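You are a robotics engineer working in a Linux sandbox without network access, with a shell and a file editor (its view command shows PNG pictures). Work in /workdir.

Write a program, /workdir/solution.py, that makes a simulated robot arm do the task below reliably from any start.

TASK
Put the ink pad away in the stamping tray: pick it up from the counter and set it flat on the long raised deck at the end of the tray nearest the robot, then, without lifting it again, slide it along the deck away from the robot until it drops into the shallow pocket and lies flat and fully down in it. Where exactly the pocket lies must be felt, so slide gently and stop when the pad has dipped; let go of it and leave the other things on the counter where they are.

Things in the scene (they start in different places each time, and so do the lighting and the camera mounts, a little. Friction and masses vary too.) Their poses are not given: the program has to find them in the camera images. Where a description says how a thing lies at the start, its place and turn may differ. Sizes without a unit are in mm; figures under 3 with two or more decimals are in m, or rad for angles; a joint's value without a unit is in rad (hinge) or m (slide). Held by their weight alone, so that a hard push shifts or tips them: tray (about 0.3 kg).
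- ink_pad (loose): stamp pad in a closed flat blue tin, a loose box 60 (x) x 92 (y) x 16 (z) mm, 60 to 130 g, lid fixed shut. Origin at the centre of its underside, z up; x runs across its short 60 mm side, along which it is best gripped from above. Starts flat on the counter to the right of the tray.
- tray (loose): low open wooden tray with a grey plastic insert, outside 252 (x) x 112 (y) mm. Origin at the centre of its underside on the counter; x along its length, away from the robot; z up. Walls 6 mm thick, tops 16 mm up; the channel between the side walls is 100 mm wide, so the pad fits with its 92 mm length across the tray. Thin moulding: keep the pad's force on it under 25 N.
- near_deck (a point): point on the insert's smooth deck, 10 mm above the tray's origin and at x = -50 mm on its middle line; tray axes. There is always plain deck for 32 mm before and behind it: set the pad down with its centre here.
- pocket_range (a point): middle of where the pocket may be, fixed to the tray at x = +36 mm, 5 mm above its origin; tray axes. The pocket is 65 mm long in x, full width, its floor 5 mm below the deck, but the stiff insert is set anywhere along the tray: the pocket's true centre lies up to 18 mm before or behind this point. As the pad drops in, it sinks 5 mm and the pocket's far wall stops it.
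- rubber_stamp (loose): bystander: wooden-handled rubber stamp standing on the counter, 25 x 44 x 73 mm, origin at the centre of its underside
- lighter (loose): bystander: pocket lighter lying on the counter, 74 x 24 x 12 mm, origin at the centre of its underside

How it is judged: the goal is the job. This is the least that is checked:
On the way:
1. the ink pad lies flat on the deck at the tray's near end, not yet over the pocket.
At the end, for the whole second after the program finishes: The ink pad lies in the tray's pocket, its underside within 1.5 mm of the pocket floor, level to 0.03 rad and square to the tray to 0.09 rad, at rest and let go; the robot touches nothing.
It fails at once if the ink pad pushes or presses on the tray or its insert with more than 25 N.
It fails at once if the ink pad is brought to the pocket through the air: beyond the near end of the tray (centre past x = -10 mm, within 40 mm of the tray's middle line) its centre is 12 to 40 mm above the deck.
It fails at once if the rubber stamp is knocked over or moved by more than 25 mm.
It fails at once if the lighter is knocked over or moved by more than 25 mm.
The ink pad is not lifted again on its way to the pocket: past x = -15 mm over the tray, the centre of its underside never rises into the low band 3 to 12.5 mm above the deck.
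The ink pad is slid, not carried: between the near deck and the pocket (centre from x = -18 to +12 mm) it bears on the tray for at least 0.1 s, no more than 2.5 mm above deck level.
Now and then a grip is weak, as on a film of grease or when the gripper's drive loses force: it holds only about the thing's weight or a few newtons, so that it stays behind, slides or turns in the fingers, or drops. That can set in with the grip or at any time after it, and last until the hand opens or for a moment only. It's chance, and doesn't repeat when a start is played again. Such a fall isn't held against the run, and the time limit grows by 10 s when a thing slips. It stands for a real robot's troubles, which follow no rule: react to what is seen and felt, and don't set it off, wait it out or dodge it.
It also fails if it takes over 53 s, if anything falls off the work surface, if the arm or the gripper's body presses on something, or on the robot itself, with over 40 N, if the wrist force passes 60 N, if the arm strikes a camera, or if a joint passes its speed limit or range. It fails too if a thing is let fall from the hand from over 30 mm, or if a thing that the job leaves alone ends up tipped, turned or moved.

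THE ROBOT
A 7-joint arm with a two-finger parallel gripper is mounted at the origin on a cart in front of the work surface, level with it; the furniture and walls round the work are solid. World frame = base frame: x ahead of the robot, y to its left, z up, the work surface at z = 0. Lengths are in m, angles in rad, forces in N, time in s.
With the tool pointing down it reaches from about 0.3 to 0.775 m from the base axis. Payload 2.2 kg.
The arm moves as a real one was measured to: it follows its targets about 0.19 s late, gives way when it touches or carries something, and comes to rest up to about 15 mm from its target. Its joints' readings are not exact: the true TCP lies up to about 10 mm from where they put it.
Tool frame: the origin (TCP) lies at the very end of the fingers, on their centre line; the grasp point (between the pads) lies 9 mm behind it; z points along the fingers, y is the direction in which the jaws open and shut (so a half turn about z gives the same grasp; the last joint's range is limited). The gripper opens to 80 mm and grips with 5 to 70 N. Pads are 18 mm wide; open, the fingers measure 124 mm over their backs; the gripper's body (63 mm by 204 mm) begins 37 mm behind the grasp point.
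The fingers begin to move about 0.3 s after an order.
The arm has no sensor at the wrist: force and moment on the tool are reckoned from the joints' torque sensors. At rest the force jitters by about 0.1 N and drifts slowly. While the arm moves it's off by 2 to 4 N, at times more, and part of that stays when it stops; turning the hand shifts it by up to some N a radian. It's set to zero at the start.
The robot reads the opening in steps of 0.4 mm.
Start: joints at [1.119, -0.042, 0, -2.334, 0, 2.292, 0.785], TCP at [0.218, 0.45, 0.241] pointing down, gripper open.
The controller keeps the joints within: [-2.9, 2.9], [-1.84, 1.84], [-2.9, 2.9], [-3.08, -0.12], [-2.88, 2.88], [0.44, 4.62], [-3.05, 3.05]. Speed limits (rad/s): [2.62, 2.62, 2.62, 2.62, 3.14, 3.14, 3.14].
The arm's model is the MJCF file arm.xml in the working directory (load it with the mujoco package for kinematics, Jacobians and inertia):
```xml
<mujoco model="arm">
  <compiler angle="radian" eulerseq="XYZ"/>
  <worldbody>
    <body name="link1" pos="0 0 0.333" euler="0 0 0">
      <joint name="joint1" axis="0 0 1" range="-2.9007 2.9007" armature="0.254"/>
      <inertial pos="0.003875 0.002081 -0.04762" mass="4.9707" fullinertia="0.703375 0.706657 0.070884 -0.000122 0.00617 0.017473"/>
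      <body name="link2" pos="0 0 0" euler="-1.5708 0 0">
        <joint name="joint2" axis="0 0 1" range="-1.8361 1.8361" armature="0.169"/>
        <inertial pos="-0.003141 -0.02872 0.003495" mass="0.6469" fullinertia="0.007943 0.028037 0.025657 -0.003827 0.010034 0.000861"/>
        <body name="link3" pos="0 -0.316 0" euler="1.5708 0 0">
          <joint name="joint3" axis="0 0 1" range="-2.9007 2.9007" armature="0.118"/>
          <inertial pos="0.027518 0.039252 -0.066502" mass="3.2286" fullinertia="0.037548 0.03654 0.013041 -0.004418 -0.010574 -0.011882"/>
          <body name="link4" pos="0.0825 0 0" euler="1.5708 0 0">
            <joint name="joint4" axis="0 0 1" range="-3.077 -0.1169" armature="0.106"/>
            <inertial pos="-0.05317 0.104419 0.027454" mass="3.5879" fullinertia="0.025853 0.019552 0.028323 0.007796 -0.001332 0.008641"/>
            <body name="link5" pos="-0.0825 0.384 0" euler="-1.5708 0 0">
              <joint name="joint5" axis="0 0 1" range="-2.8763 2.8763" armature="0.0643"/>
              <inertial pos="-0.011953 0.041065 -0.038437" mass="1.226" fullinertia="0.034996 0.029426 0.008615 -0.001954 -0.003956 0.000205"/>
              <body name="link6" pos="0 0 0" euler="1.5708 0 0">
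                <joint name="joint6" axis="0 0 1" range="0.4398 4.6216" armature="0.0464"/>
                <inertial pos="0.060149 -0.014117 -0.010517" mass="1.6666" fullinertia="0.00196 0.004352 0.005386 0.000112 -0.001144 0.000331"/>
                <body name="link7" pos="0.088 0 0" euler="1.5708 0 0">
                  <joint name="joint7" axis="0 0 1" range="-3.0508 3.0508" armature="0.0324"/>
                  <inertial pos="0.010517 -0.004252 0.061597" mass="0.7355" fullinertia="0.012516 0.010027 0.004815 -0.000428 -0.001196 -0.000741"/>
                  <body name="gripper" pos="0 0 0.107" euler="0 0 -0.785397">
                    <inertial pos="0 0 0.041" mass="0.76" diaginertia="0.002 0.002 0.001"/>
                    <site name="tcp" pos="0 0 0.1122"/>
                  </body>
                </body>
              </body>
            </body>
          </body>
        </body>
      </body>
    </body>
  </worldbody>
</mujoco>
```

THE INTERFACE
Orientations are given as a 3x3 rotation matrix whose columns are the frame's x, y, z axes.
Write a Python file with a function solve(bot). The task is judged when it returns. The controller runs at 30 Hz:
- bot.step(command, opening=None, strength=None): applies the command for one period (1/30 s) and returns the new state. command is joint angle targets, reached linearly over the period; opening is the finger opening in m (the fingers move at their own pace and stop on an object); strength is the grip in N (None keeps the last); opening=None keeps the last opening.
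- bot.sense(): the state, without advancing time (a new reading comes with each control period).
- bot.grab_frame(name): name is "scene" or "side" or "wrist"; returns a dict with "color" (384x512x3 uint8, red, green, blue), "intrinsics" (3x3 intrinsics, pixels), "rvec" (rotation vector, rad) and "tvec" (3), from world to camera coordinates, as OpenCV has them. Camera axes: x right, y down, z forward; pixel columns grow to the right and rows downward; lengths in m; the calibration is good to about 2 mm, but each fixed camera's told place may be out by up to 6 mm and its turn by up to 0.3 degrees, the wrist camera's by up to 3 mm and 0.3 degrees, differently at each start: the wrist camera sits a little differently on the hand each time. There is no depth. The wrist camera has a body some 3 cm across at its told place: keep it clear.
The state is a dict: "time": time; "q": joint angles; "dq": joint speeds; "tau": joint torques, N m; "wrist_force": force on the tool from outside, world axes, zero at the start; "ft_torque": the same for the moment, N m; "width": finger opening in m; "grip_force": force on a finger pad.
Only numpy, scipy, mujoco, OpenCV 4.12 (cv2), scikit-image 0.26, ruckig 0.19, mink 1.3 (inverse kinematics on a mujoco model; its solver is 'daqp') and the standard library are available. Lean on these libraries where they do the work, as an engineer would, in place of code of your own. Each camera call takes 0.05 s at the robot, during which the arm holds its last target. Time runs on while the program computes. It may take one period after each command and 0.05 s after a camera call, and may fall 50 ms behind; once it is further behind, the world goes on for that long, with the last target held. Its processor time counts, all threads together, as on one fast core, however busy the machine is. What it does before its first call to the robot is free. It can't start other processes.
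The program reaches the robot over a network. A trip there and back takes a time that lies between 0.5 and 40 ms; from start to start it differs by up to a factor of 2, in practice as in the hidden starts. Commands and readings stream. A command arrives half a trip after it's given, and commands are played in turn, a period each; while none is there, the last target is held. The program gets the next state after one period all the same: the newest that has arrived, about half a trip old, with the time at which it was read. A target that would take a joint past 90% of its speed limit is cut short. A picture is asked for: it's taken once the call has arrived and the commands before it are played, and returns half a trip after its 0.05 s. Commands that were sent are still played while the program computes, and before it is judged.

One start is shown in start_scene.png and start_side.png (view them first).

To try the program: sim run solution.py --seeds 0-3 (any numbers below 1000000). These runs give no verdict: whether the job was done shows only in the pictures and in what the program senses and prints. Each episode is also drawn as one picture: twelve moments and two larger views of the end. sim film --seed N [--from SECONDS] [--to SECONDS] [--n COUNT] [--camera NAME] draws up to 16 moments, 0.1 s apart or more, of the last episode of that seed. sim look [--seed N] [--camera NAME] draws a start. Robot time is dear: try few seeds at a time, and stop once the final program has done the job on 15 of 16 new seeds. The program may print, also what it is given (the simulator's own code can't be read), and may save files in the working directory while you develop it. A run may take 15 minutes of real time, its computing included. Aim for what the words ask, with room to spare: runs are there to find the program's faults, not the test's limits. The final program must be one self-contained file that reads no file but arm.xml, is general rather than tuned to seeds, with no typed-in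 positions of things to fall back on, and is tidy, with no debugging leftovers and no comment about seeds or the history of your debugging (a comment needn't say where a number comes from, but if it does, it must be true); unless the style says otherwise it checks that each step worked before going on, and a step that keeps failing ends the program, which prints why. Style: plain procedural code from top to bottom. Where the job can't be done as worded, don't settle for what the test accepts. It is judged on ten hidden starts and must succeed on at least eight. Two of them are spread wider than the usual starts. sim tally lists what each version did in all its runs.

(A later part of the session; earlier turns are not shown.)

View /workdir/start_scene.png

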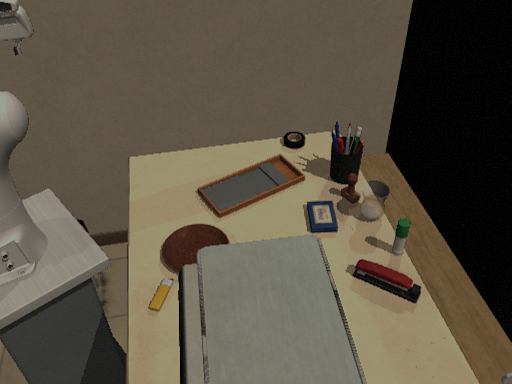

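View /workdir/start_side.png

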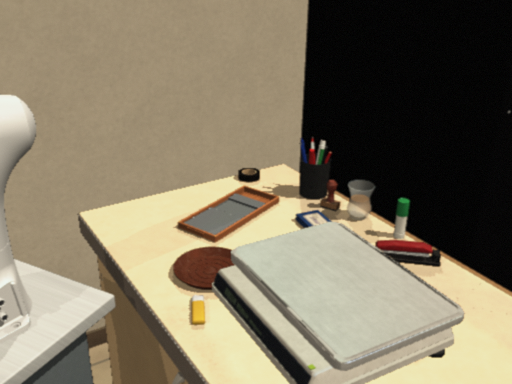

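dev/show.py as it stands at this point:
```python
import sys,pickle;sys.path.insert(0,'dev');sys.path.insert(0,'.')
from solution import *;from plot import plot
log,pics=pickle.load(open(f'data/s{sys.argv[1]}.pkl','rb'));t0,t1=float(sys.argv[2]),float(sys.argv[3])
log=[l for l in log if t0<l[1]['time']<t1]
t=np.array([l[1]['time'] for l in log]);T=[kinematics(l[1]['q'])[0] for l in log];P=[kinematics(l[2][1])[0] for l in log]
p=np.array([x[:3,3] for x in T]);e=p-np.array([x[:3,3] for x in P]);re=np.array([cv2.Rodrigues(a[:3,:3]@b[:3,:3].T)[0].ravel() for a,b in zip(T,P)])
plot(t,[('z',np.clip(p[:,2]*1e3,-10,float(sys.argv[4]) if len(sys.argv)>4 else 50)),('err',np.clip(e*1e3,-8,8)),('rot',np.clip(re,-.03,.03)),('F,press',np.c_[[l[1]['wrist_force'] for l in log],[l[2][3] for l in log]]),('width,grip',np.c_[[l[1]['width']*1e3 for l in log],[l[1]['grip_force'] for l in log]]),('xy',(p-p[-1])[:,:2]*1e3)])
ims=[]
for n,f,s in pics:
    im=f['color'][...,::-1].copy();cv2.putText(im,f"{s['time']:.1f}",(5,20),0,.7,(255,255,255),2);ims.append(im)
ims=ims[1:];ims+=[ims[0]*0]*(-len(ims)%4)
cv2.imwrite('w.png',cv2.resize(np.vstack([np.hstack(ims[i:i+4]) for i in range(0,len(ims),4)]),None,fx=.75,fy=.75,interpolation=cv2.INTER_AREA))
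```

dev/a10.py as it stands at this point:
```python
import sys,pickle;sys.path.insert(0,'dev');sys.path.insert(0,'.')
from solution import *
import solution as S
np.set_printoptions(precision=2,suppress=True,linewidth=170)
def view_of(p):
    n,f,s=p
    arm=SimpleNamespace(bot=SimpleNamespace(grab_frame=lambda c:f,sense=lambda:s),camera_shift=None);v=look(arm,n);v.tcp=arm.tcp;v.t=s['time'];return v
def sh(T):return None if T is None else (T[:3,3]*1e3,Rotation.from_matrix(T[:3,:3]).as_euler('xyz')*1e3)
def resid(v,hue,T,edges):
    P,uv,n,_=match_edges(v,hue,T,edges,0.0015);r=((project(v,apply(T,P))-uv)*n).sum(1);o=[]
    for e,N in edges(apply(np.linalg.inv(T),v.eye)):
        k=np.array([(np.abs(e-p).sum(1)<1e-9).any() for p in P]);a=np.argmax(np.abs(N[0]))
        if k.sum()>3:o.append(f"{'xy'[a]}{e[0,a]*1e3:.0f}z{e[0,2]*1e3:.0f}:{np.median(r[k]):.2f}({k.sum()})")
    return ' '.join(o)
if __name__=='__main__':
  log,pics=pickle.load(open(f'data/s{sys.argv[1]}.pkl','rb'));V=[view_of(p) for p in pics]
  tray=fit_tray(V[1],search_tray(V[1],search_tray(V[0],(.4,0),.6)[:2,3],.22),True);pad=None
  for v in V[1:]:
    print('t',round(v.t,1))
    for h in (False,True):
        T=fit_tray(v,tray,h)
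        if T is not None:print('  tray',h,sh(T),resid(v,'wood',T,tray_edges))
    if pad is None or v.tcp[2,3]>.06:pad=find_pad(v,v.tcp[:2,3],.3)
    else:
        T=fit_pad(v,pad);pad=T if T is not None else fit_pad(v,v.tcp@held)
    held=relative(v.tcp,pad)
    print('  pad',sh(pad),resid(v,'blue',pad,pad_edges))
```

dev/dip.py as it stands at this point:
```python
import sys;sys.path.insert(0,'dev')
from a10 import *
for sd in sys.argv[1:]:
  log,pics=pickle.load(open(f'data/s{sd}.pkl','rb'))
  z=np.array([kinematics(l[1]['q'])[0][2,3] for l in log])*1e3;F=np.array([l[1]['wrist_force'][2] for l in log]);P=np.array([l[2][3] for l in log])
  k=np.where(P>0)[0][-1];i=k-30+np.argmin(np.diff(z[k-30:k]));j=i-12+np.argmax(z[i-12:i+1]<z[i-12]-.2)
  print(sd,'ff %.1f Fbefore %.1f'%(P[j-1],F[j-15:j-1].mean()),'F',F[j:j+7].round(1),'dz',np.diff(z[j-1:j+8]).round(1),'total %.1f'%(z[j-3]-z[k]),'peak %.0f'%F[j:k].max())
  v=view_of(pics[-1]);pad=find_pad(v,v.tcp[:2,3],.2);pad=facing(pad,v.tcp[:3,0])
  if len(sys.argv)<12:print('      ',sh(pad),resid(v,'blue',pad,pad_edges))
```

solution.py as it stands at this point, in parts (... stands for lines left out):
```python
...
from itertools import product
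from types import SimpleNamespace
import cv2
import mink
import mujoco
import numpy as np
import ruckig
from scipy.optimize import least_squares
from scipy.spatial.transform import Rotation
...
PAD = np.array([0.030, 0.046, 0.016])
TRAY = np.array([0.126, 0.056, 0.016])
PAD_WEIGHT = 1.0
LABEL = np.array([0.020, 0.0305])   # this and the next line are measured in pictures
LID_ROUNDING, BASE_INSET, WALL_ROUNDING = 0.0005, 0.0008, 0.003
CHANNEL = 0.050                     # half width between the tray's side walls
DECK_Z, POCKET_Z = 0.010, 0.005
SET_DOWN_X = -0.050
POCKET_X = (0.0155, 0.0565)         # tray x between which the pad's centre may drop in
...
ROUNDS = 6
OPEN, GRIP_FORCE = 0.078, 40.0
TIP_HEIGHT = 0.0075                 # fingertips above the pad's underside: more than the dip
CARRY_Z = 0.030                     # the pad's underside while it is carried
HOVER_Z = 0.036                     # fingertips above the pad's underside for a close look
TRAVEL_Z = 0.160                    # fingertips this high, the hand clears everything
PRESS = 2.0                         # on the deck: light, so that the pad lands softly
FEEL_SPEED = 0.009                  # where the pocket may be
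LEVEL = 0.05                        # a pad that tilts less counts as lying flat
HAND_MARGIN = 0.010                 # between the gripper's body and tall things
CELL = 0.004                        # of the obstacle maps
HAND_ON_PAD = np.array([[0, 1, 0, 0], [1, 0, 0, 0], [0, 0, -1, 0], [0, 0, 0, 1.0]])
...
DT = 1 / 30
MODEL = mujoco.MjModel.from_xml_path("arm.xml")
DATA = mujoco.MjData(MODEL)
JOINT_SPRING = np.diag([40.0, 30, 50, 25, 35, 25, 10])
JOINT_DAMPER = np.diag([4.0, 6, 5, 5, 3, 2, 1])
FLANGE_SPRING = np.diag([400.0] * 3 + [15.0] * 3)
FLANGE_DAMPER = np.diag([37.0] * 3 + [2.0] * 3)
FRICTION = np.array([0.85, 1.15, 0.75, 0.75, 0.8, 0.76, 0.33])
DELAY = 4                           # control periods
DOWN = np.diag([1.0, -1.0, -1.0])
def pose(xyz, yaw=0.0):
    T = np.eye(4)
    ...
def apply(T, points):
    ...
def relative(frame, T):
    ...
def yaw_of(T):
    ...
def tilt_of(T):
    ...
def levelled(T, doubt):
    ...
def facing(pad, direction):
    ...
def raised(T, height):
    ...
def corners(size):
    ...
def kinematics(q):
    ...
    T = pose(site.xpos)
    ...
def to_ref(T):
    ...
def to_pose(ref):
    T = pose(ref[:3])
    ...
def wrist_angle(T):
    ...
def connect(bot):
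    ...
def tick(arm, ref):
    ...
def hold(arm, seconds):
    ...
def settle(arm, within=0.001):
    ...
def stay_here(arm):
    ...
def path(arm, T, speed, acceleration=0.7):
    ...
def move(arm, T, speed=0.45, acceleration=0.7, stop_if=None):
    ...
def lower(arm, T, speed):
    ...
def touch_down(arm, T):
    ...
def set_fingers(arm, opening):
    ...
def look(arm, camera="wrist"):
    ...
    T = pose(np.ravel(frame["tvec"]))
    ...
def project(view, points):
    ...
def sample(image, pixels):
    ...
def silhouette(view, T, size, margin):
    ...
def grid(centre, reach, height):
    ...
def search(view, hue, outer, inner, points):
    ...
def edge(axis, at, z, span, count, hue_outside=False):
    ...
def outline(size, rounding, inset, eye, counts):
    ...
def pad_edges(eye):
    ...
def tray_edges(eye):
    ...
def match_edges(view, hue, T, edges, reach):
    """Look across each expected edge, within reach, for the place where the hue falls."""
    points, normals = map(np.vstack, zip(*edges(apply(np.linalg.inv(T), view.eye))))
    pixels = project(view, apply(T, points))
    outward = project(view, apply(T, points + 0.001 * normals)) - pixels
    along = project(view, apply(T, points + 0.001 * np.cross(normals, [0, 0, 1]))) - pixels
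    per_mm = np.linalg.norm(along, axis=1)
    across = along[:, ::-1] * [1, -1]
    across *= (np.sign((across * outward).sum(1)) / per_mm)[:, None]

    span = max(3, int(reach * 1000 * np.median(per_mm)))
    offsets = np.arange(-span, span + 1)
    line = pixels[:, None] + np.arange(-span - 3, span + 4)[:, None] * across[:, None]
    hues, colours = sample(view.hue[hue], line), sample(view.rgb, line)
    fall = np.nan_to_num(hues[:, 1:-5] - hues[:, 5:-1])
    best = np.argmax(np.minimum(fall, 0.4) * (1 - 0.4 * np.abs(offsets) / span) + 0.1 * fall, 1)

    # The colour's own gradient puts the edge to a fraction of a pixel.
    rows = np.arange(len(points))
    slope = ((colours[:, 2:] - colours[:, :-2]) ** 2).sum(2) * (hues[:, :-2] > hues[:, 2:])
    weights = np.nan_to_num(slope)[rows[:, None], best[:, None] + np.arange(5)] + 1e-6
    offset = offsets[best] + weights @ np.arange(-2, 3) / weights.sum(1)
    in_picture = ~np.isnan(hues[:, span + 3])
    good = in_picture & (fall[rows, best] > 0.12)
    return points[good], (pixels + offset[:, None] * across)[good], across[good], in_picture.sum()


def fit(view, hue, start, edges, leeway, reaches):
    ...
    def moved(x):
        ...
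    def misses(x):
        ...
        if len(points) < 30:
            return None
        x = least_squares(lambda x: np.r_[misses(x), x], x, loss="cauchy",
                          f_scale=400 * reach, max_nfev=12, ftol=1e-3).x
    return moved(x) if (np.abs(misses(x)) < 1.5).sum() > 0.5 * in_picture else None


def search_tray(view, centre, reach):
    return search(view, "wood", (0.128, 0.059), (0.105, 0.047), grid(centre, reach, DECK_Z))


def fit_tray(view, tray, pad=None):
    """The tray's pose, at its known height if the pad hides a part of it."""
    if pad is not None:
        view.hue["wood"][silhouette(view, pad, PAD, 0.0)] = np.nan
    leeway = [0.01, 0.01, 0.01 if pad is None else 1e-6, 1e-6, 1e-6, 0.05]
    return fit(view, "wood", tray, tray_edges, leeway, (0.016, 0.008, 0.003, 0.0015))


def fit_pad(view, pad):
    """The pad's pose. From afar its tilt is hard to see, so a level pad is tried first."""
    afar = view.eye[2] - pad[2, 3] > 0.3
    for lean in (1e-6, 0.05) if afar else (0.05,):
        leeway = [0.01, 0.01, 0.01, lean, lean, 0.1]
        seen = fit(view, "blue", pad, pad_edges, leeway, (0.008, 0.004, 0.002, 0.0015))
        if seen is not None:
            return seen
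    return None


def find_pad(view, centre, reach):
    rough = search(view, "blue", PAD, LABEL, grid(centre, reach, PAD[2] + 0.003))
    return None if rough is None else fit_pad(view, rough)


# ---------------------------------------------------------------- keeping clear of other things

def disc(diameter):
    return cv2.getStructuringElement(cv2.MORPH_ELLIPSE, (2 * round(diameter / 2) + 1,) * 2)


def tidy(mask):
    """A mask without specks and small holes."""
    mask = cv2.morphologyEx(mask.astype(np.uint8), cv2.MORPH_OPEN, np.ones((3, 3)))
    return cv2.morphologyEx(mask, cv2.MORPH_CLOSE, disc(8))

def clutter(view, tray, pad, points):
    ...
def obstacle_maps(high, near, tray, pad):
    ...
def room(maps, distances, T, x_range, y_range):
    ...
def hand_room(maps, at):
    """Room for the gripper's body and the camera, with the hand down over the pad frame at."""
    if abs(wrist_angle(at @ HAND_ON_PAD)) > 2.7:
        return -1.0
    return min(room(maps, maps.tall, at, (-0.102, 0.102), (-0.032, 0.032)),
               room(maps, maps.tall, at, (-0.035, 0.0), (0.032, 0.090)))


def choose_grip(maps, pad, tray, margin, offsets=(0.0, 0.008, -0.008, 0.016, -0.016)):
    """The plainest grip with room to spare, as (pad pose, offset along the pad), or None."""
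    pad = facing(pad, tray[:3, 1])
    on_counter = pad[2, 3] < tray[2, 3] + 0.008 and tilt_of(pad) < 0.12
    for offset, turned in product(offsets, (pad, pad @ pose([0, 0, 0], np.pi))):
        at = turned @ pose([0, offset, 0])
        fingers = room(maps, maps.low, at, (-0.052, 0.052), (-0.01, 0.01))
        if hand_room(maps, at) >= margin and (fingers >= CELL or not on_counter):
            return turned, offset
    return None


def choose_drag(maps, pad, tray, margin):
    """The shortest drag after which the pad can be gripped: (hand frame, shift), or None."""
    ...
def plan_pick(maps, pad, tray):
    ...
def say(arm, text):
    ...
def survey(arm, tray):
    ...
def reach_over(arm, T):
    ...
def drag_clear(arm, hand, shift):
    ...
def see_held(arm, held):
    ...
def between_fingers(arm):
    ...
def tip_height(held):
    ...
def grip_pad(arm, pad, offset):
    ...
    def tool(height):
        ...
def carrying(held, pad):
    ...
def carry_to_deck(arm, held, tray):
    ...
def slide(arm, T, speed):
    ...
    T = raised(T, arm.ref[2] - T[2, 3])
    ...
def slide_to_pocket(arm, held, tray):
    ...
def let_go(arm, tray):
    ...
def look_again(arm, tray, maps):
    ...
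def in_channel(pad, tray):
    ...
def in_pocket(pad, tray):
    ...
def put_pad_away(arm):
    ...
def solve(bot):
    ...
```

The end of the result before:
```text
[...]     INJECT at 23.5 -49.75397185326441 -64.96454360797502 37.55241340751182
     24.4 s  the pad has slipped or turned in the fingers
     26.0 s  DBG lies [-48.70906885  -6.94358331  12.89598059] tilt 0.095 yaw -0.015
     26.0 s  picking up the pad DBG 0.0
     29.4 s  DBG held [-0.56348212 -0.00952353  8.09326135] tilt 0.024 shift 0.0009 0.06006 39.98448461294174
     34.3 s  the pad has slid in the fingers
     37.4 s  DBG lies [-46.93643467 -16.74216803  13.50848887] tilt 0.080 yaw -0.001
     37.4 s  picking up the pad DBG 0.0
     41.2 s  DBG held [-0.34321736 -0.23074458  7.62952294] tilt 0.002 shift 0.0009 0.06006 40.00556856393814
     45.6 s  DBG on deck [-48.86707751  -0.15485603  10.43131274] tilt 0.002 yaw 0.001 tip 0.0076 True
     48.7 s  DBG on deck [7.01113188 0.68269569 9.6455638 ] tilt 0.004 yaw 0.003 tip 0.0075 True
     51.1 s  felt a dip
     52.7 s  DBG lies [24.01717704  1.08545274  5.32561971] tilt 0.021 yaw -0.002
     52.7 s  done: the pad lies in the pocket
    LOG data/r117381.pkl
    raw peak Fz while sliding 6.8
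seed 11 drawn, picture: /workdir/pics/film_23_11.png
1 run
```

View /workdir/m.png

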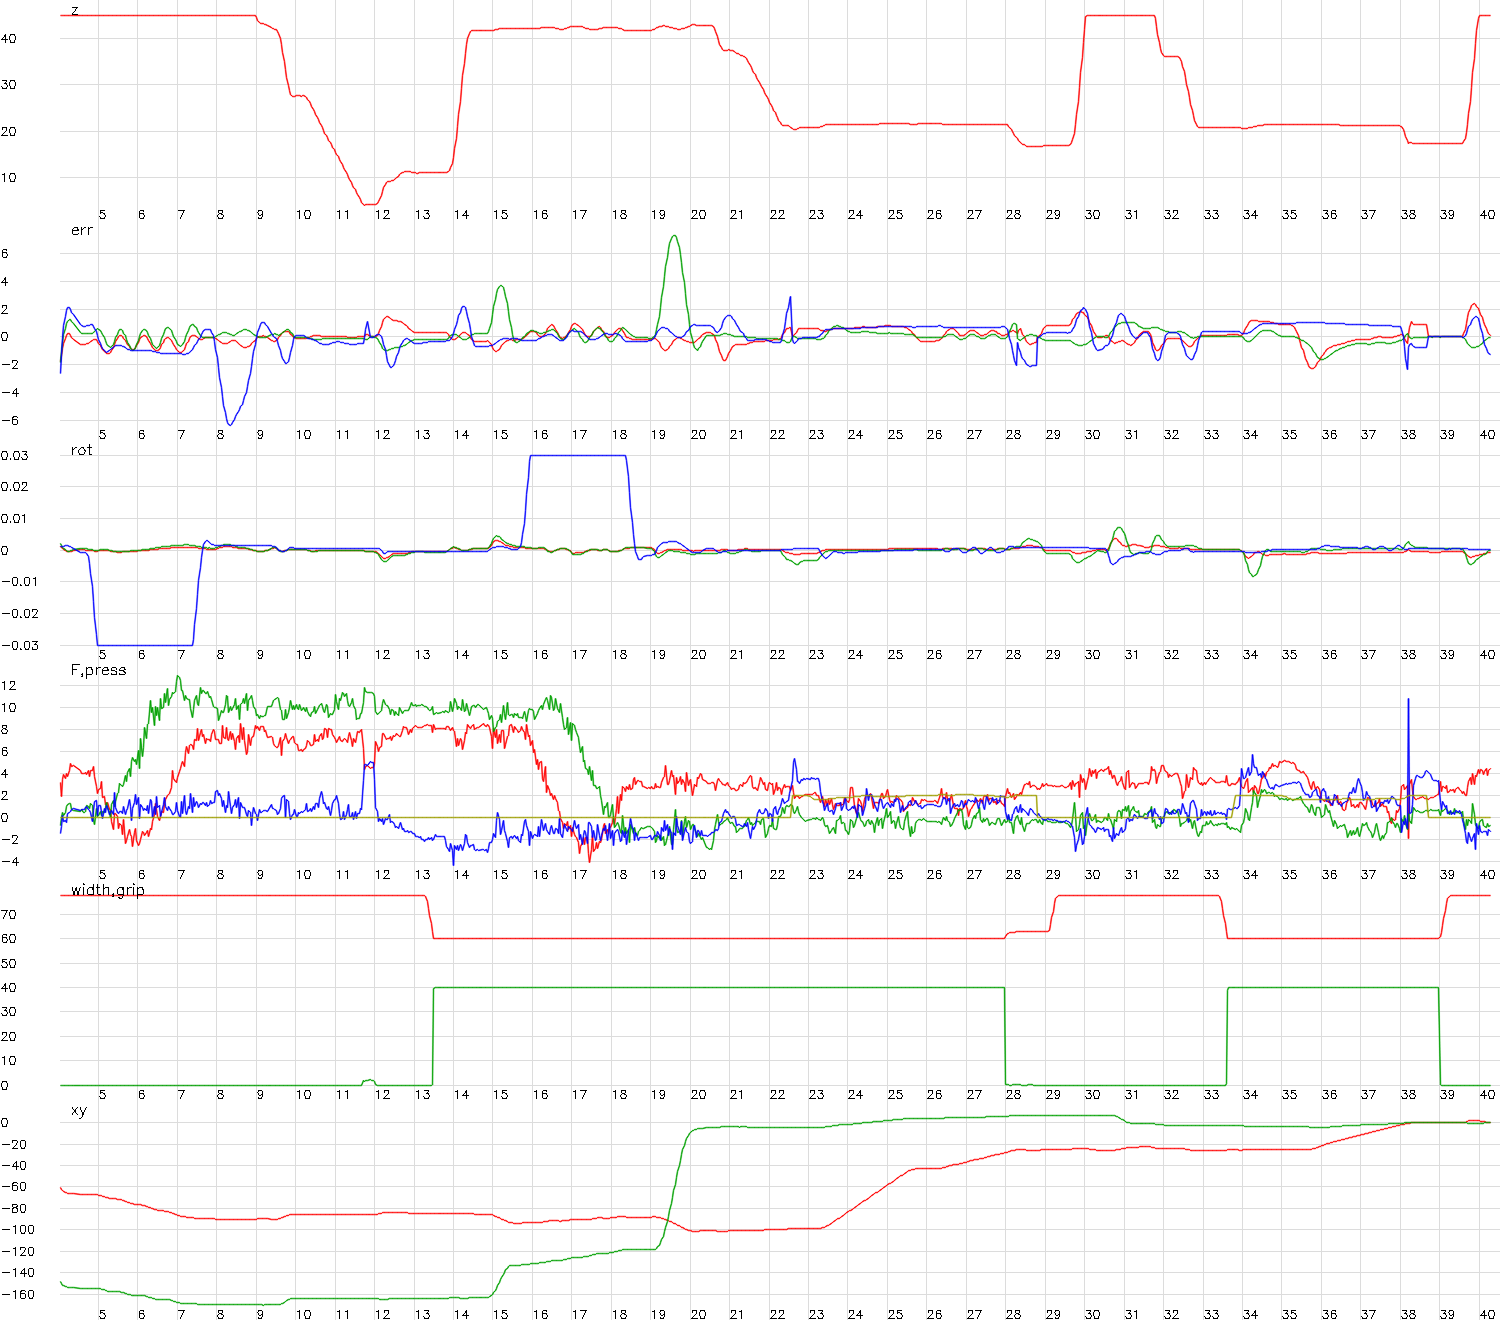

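```bash
cd /workdir; python dev/show.py 10 15 36 60; cp w.png w10.png; python dev/show.py 11 23 46 60
```

View /workdir/w10.png

View /workdir/w.png

View /workdir/m.png

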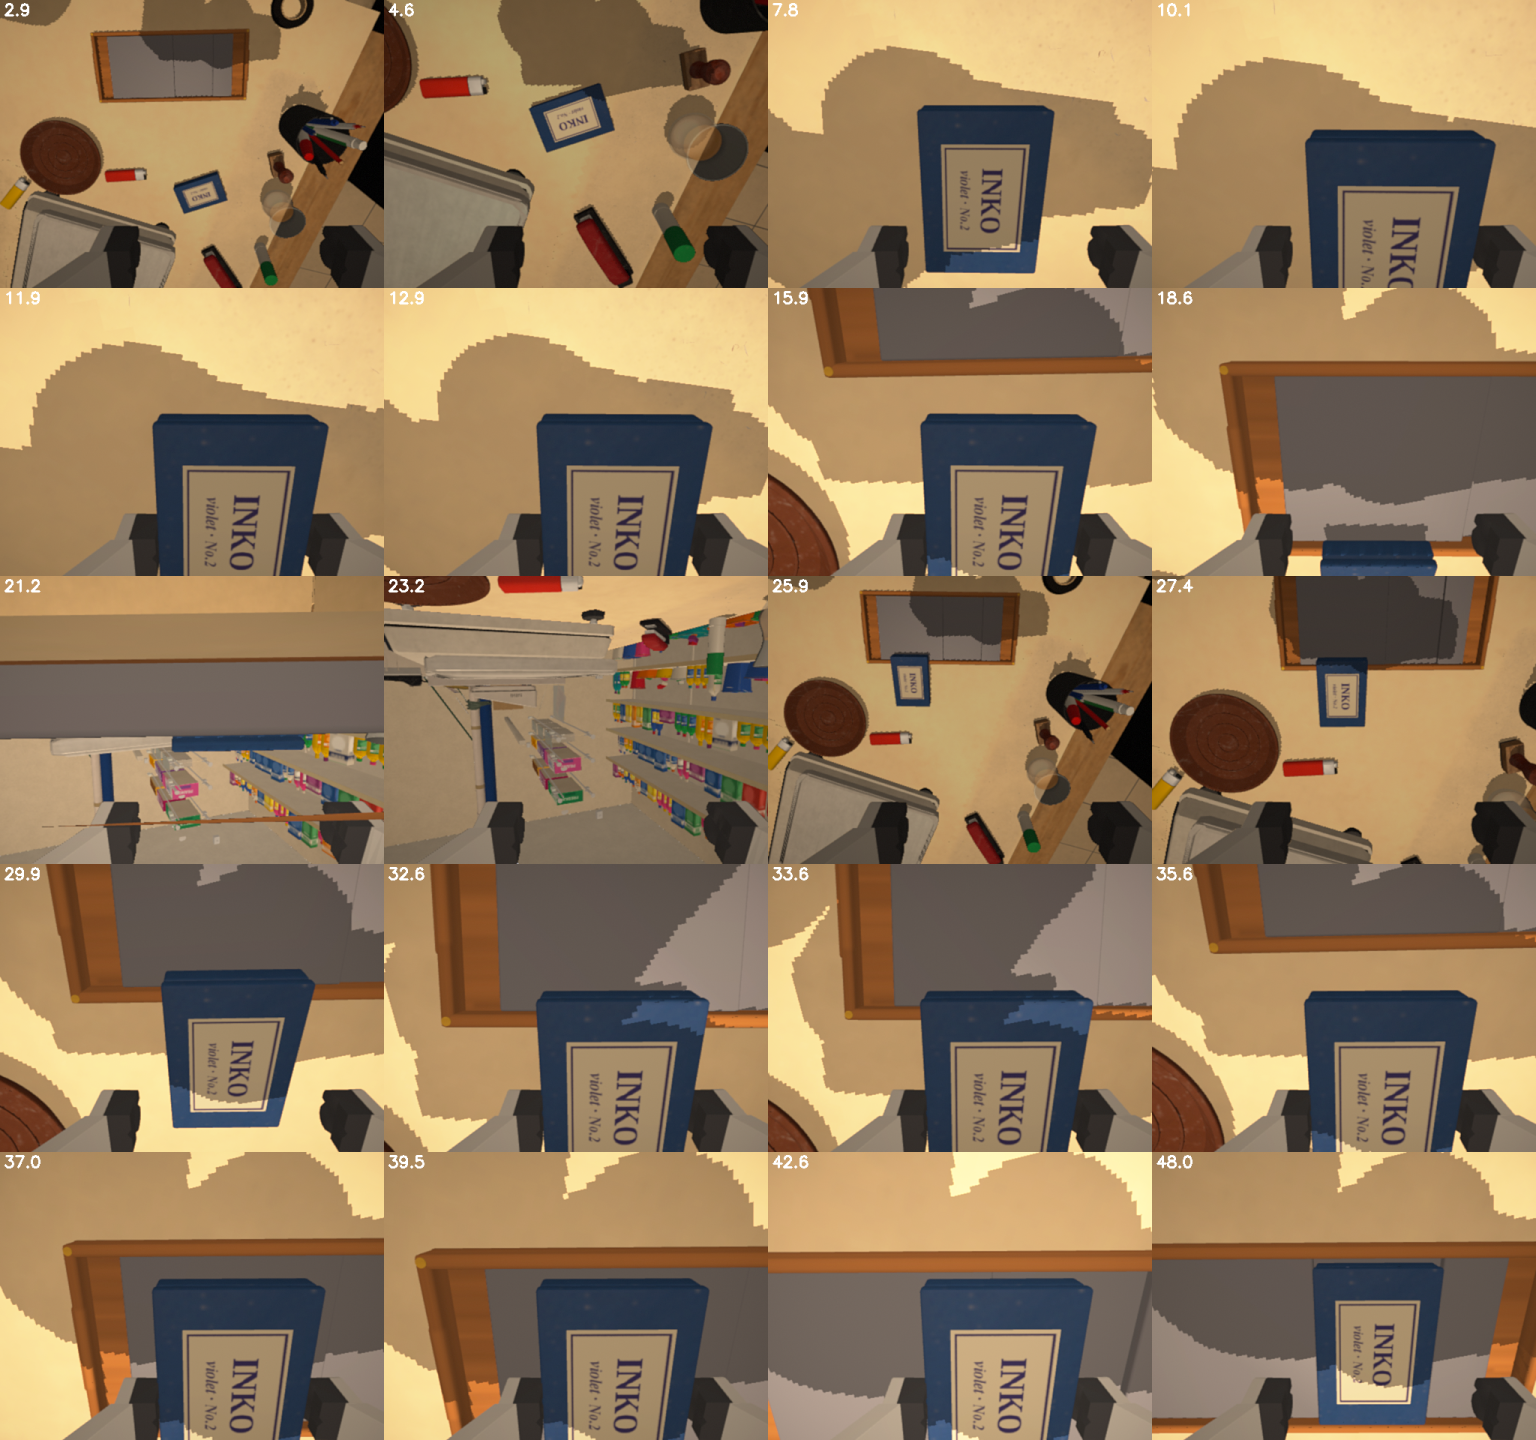

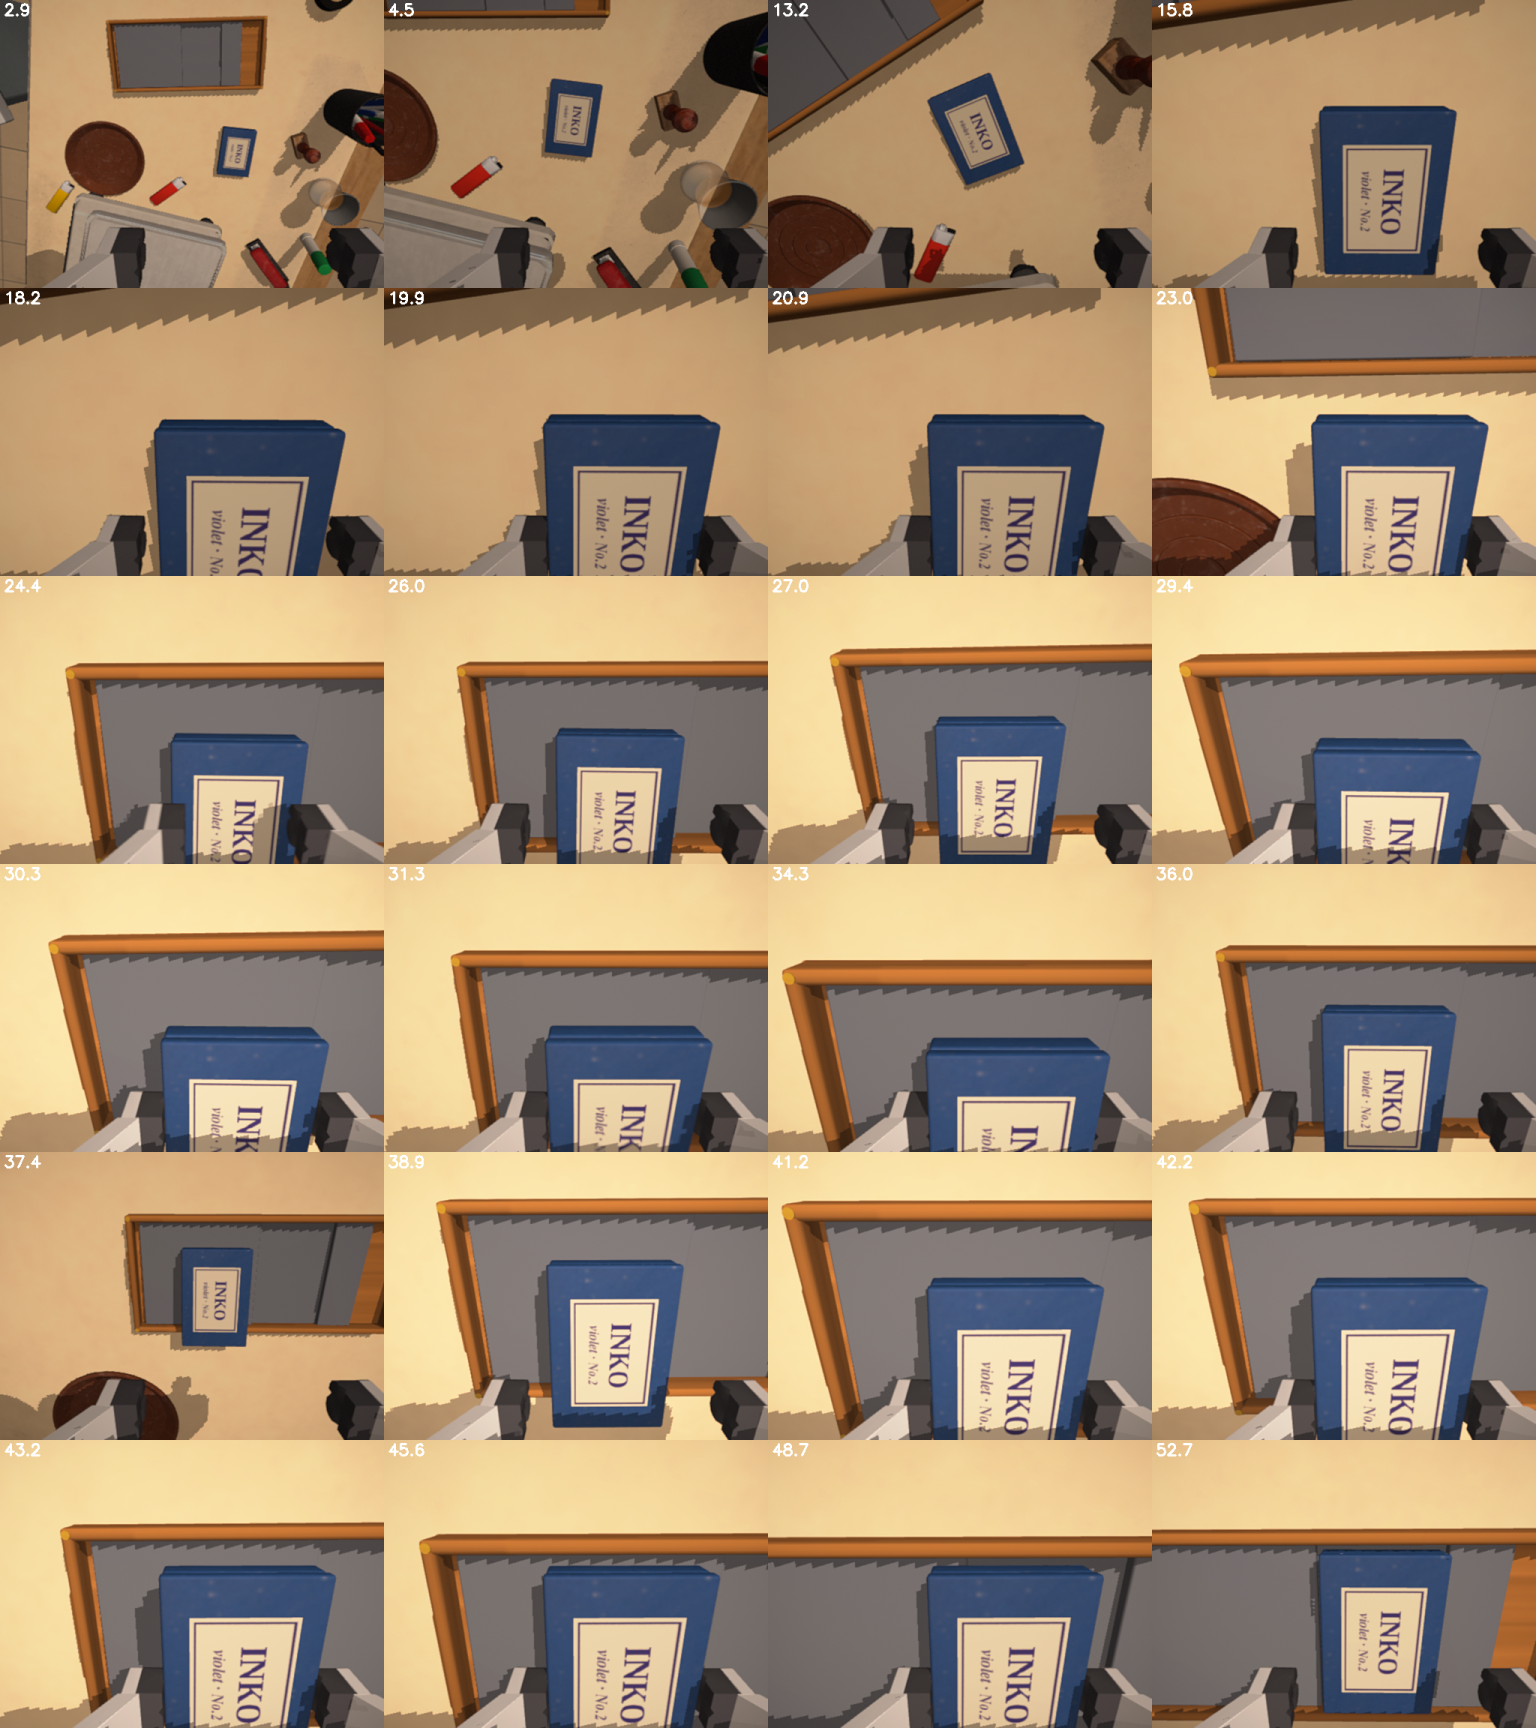

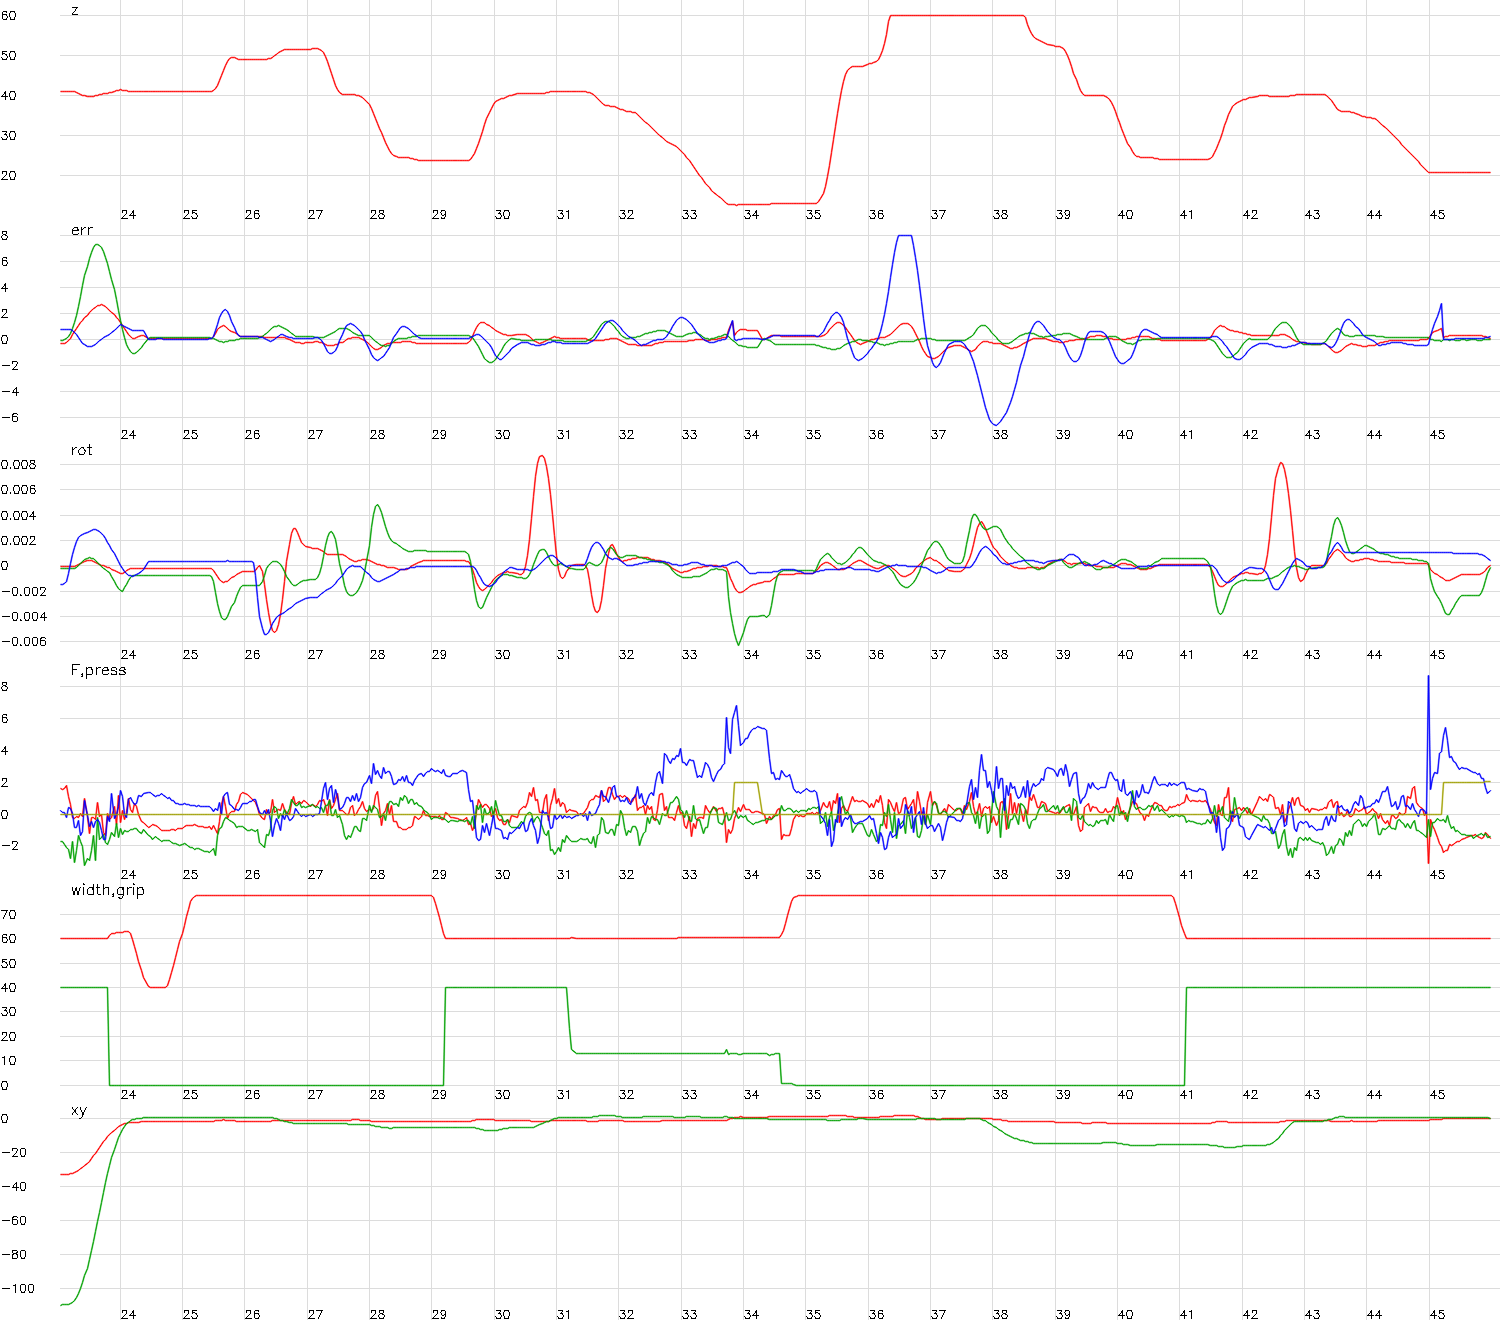

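```bash
cd /workdir; python - <<'E'
s=open('solution.py').read()
def rep(a,b):
    global s
    assert s.count(a)==1,(s.count(a),a);s=s.replace(a,b)
def between(a,b,new):
    global s
    i=s.index(a);j=s.index(b,i);s=s[:i]+new+s[j:]
rep('''    """Look across each expected edge, within reach, for the place where the hue falls."""''','''    """Look across each expected edge, within reach, for the place where the hue falls.

    For each point in the picture: the point, the axis its edge crosses, the pixel found, the
    direction across the edge and whether there is a clear fall at all."""''')
between("    in_picture = ~np.isnan(hues","def search_tray",'''    found = (points, np.abs(normals).argmax(1), pixels + offset[:, None] * across, across,
             fall[rows, best] > 0.12)
    return [values[~np.isnan(hues[:, span + 3])] for values in found]


def fit(view, hue, start, edges, leeway, reaches, share):
    """Refine a pose on its edges. None unless a share of them agrees, across x and across y.

    leeway is how freely it may shift along and turn about its own three axes."""
    def moved(x):
        step = pose(x[:3] * leeway[:3])
        step[:3, :3] = cv2.Rodrigues(x[3:] * leeway[3:])[0]
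        return start @ step

    def misses(x):
        return ((project(view, apply(moved(x), points)) - pixels) * across).sum(1)

    x = np.zeros(6)
    for reach in reaches:
        points, axes, pixels, across, clear = match_edges(view, hue, moved(x), edges, reach)
        if clear.sum() < 30:
            return None
        x = least_squares(lambda x: np.r_[misses(x)[clear], x], x, loss="cauchy",
                          f_scale=400 * reach, max_nfev=12, ftol=1e-3).x
    agree = clear & (np.abs(misses(x)) < 2.0)
    STAT.append((hue, [(int((axes == a).sum()), int(agree[axes == a].sum())) for a in (0, 1)], tilt_of(moved(x)), np.linalg.norm((moved(x) - start)[:3, 3])))
    supported = all(agree[axes == axis].sum() >= share * (axes == axis).sum() - 4 for axis in (0, 1))
    plausible = tilt_of(moved(x)) < 0.5 and np.linalg.norm((moved(x) - start)[:3, 3]) < 0.035
    return moved(x) if supported and plausible else None


''')
rep("(0.016, 0.008, 0.003, 0.0015))","(0.016, 0.008, 0.003, 0.0015), 0.4)")
rep("leeway, (0.008, 0.004, 0.002, 0.0015))","leeway, (0.012, 0.006, 0.003, 0.0015), 0.7)")
between("def find_pad","# ---------------------------------------------------------------- keeping",'''def find_pad(view, centre, reach):
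    """The pad's pose, if it lies within reach of centre and its whole label is in the picture."""
    rough = search(view, "blue", PAD, LABEL, grid(centre, reach, PAD[2] + 0.003))
    pad = None if rough is None else fit_pad(view, rough)
    if pad is None:
        return None
    label = project(view, apply(pad, corners([*LABEL, PAD[2]])[4:]))
    return None if np.isnan(sample(view.hue["blue"], label[None])).any() else pad


''')
between("def choose_grip","    on_counter =",'''def choose_grip(maps, pad, tray, margin, offsets=(0.0, 0.008, -0.008, 0.016, -0.016)):
    """A grip with room to spare, as (pad pose, offset along the pad), or None.

    Grips near the pad's middle come first, and those with less of a turn to the tray."""
    def cost(grip):
        turn = wrist_angle(grip[0] @ HAND_ON_PAD) - wrist_angle(tray @ HAND_ON_PAD)
        return abs(turn) + 150 * abs(grip[1])

''')
rep("    for offset, turned in product(offsets, (pad, pad @ pose([0, 0, 0], np.pi))):","    for turned, offset in sorted(product((pad, pad @ pose([0, 0, 0], np.pi)), offsets), key=cost):")
rep("DOWN = np","STAT = []\nDOWN = np")
open('solution.py','w').write(s)
E
cat > dev/a18.py <<'E'
import sys;sys.path.insert(0,'dev')
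from a10 import *
import glob
nom=np.linalg.inv(pose([0,0,.0075])@HAND_ON_PAD)
for sd in sys.argv[1:]:
  log,pics=pickle.load(open(f'data/s{sd}.pkl','rb'));V=[view_of(p) for p in pics];W=[p[2]['width'] for p in pics]
  tray=fit_tray(V[1],search_tray(V[1],search_tray(V[0],(.4,0),.6)[:2,3],.22));o=[f'T{STAT[-1][1]}'];pad=None
  for v,w in zip(V[1:],W[1:]):
    STAT.clear()
    if abs(w-.06)<.004:T=fit_pad(v,v.tcp@nom)
    elif v.tcp[2,3]>.045:T=find_pad(v,v.tcp[:2,3],.2 if v.tcp[2,3]<.2 else .4)
    else:T=fit_pad(v,pad)
    st=STAT[-1] if STAT else None
    if T is None or min(b/max(a,1) for a,b in st[1])<.85:o.append(f"\n   {v.t:.1f} pad {'NONE' if T is None else 'ok'} {st and st[1]}")
    if T is not None:
        pad=T
        if np.linalg.norm((pad-tray)[:2,3])<.13 and v.tcp[2,3]<.2:
            STAT.clear();U=fit_tray(v,tray,pad);st=STAT[-1] if STAT else None
            if U is None or min(b/a for a,b in st[1] if a>8)<.6:o.append(f"\n   {v.t:.1f} tray {'NONE' if U is None else 'ok'} {st and st[1]}")
            if U is not None:tray=U
  print(sd,*o)
E
OMP_NUM_THREADS=1 python dev/a18.py 0 1 2 3 4 5 6 7 8 10 11 12 21 9 38 40 49
```

```text
0 T[(48, 48), (132, 132)]
1 T[(48, 48), (132, 132)] 
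   30.9 pad NONE [(56, 56), (40, 16)]
2 T[(48, 48), (132, 132)]
3 T[(48, 48), (132, 132)] 
   26.8 tray ok [(17, 6), (153, 133)]
4 T[(48, 48), (132, 132)] 
   25.4 tray ok [(24, 14), (61, 52)] 
   35.7 pad NONE [(67, 66), (40, 15)] 
   36.2 pad NONE [(64, 63), (40, 14)] 
   41.6 pad NONE [(67, 66), (40, 14)] 
   42.1 pad NONE [(67, 66), (40, 15)] 
   43.5 pad NONE [(68, 66), (40, 15)]
5 T[(48, 48), (132, 132)] 
   15.8 tray ok [(24, 14), (69, 55)]
6 T[(48, 48), (132, 132)] 
   19.9 pad NONE [(63, 44), (40, 23)]
7 T[(48, 48), (132, 132)] 
   11.7 pad NONE [(60, 46), (40, 18)] 
   12.8 pad NONE [(60, 46), (40, 21)] 
   21.6 tray NONE None 
   36.1 tray ok [(1, 0), (125, 74)]
8 T[(48, 48), (132, 132)] 
   20.4 pad NONE [(61, 54), (40, 17)] 
   40.3 tray ok [(18, 10), (130, 111)]
10 T[(48, 48), (132, 132)] 
   18.6 pad NONE [(22, 15), (40, 24)] 
   21.2 pad NONE None 
   23.2 pad NONE None 
   25.9 pad ok [(80, 80), (80, 55)] 
   29.9 tray NONE None 
   32.6 tray NONE None 
   33.6 tray NONE None
11 T[(48, 48), (132, 132)] 
   24.4 pad NONE None 
   26.0 pad NONE [(63, 63), (40, 40)] 
   29.4 pad NONE [(59, 46), (40, 13)] 
   30.3 pad ok [(60, 49), (40, 24)] 
   31.3 pad NONE [(60, 47), (40, 15)] 
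   34.3 pad NONE [(54, 28), (40, 40)]
12 T[(48, 48), (132, 132)]
21 T[(48, 48), (132, 132)]
9 T[(48, 48), (156, 156)] 
   0.1 pad NONE [(60, 40), (77, 2)]
38 T[(48, 48), (156, 156)] 
   0.1 pad NONE [(40, 40), (66, 0)]
40 T[(48, 48), (156, 156)] 
   0.1 pad NONE [(64, 40), (78, 2)]
49 T[(48, 48), (156, 156)] 
   0.1 pad NONE [(44, 40), (70, 0)] 
   2.9 pad ok [(80, 80), (80, 67)]
```

```bash
cd /workdir; python - <<'E'
s=open('solution.py').read()
def rep(a,b):
    global s
    assert s.count(a)==1,(s.count(a),a);s=s.replace(a,b)
rep('''    fall = np.nan_to_num(hues[:, 1:-5] - hues[:, 5:-1])
    best = np.argmax(np.minimum(fall, 0.4) * (1 - 0.4 * np.abs(offsets) / span) + 0.1 * fall, 1)
''','''    inside, outside = hues[:, 1:-5], hues[:, 5:-1]
    strong = np.percentile(np.nan_to_num(inside), 95)
    fall = np.nan_to_num(inside - outside) * (inside > 0.5 * strong)
    nearness = 1 - 0.3 * np.abs(offsets) / span
    best = np.argmax((np.minimum(fall, 0.7 * strong) + 0.1 * fall) * nearness, 1)
''')
open('solution.py','w').write(s)
E
cat > dev/a19.py <<'E'
import sys;sys.path.insert(0,'dev')
from a10 import *
from multiprocessing import Pool
def job(sd):
  rng=np.random.default_rng(0);out=[];N=np.zeros((2,3),int)
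  log,pics=pickle.load(open(f'data/s{sd}.pkl','rb'));V=[view_of(p) for p in pics if p[0]=='wrist'];W=[p[2]['width'] for p in pics if p[0]=='wrist']
  tray=fit_tray(V[0],search_tray(V[0],search_tray(view_of(pics[0]),(.4,0),.6)[:2,3],.22));pad=None
  for v,w in zip(V,W):
    if abs(w-.06)<.004:
        c=[fit_pad(v,v.tcp@np.linalg.inv(pose([0,y,.0075])@HAND_ON_PAD)) for y in (0,.012,-.012)];c=[x for x in c if x is not None];T=c[0] if c else None
    elif v.tcp[2,3]>.045:T=find_pad(v,v.tcp[:2,3],.2 if v.tcp[2,3]<.2 else .4)
    else:T=fit_pad(v,pad)
    if T is None:out.append(f'{v.t:.1f}:noref');continue
    pad=T;items=[(0,pad,lambda T:fit_pad(v,T),.005)]
    if np.linalg.norm((pad-tray)[:2,3])<.13 and v.tcp[2,3]<.2 and abs(yaw_of(v.tcp)-yaw_of(tray)-1.57)<.2:
        U=fit_tray(v,tray,pad)
        if U is None:out.append(f'{v.t:.1f}:notray')
        else:tray=U;items.append((1,tray,lambda T:fit_tray(v,T,pad),.011))
    for k,T,f,a in items:
      bad=[0,0]
      for i in range(6):
        U=f(T@pose([*rng.uniform(-a,a,2),rng.uniform(-.004,.004)*(k==0)],rng.uniform(-.04,.04)))
        if U is None:N[k,1]+=1;bad[0]+=1
        elif np.abs(relative(T,U)[k:3,3]).max()>(.002 if v.tcp[2,3]<.1 else .005):N[k,2]+=1;bad[1]+=1
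        else:N[k,0]+=1
      if sum(bad):out.append(f"{v.t:.1f}:{'PT'[k]}{bad}")
  return sd,N,out
R=Pool(4).map(job,sys.argv[1:])
for sd,N,o in R:print(sd,*o)
print(sum(r[1] for r in R))
E
OMP_NUM_THREADS=1 python dev/a19.py 0 1 2 3 4 5 6 7 8 10 11 12 21 9 38 40 49
```

```text
0
1 13.9:noref 16.7:noref 19.2:noref 21.9:noref 23.8:noref
2
3
4
5
6
7
8
10 18.6:noref 21.2:noref 23.2:noref 29.9:notray 32.6:notray 33.6:notray
11 24.4:noref 26.0:noref 30.3:P[0, 1] 31.3:P[1, 5] 34.3:P[4, 1]
12
21
9 4.4:noref 5.8:noref
38
40
49
[[1086    5    7]
 [ 516    0    0]]
```

```bash
cd /workdir; python - <<'E'
s=open('solution.py').read()
def rep(a,b):
    global s
    assert s.count(a)==1,(s.count(a),a);s=s.replace(a,b)
rep('''    strong = np.percentile(np.nan_to_num(inside), 95)
    fall = np.nan_to_num(inside - outside) * (inside > 0.5 * strong)
''','''    weak, strong = np.percentile(np.r_[0.0, hues[~np.isnan(hues)]], [10, 90])
    fall = np.nan_to_num(inside - outside) * (inside > weak + 0.6 * (strong - weak))
''')
rep("np.minimum(fall, 0.7 * strong)","np.minimum(fall, 0.4 * (strong - weak))")
open('solution.py','w').write(s)
E
OMP_NUM_THREADS=1 python dev/a19.py 0 1 2 3 4 5 6 7 8 10 11 12 21 9 38 40 49; python dev/show.py 1 0 30
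```

View /workdir/w.png

```text
0
1
2
3
4
5
6
7
8
10 18.6:noref 21.2:noref 23.2:noref 29.9:notray 32.6:notray 33.6:notray
11 24.4:noref 26.0:noref 30.3:P[0, 1] 31.3:P[1, 5] 34.3:P[5, 0]
12
21
9
38
40
49
[[1128    6    6]
 [ 522    0    0]]
```

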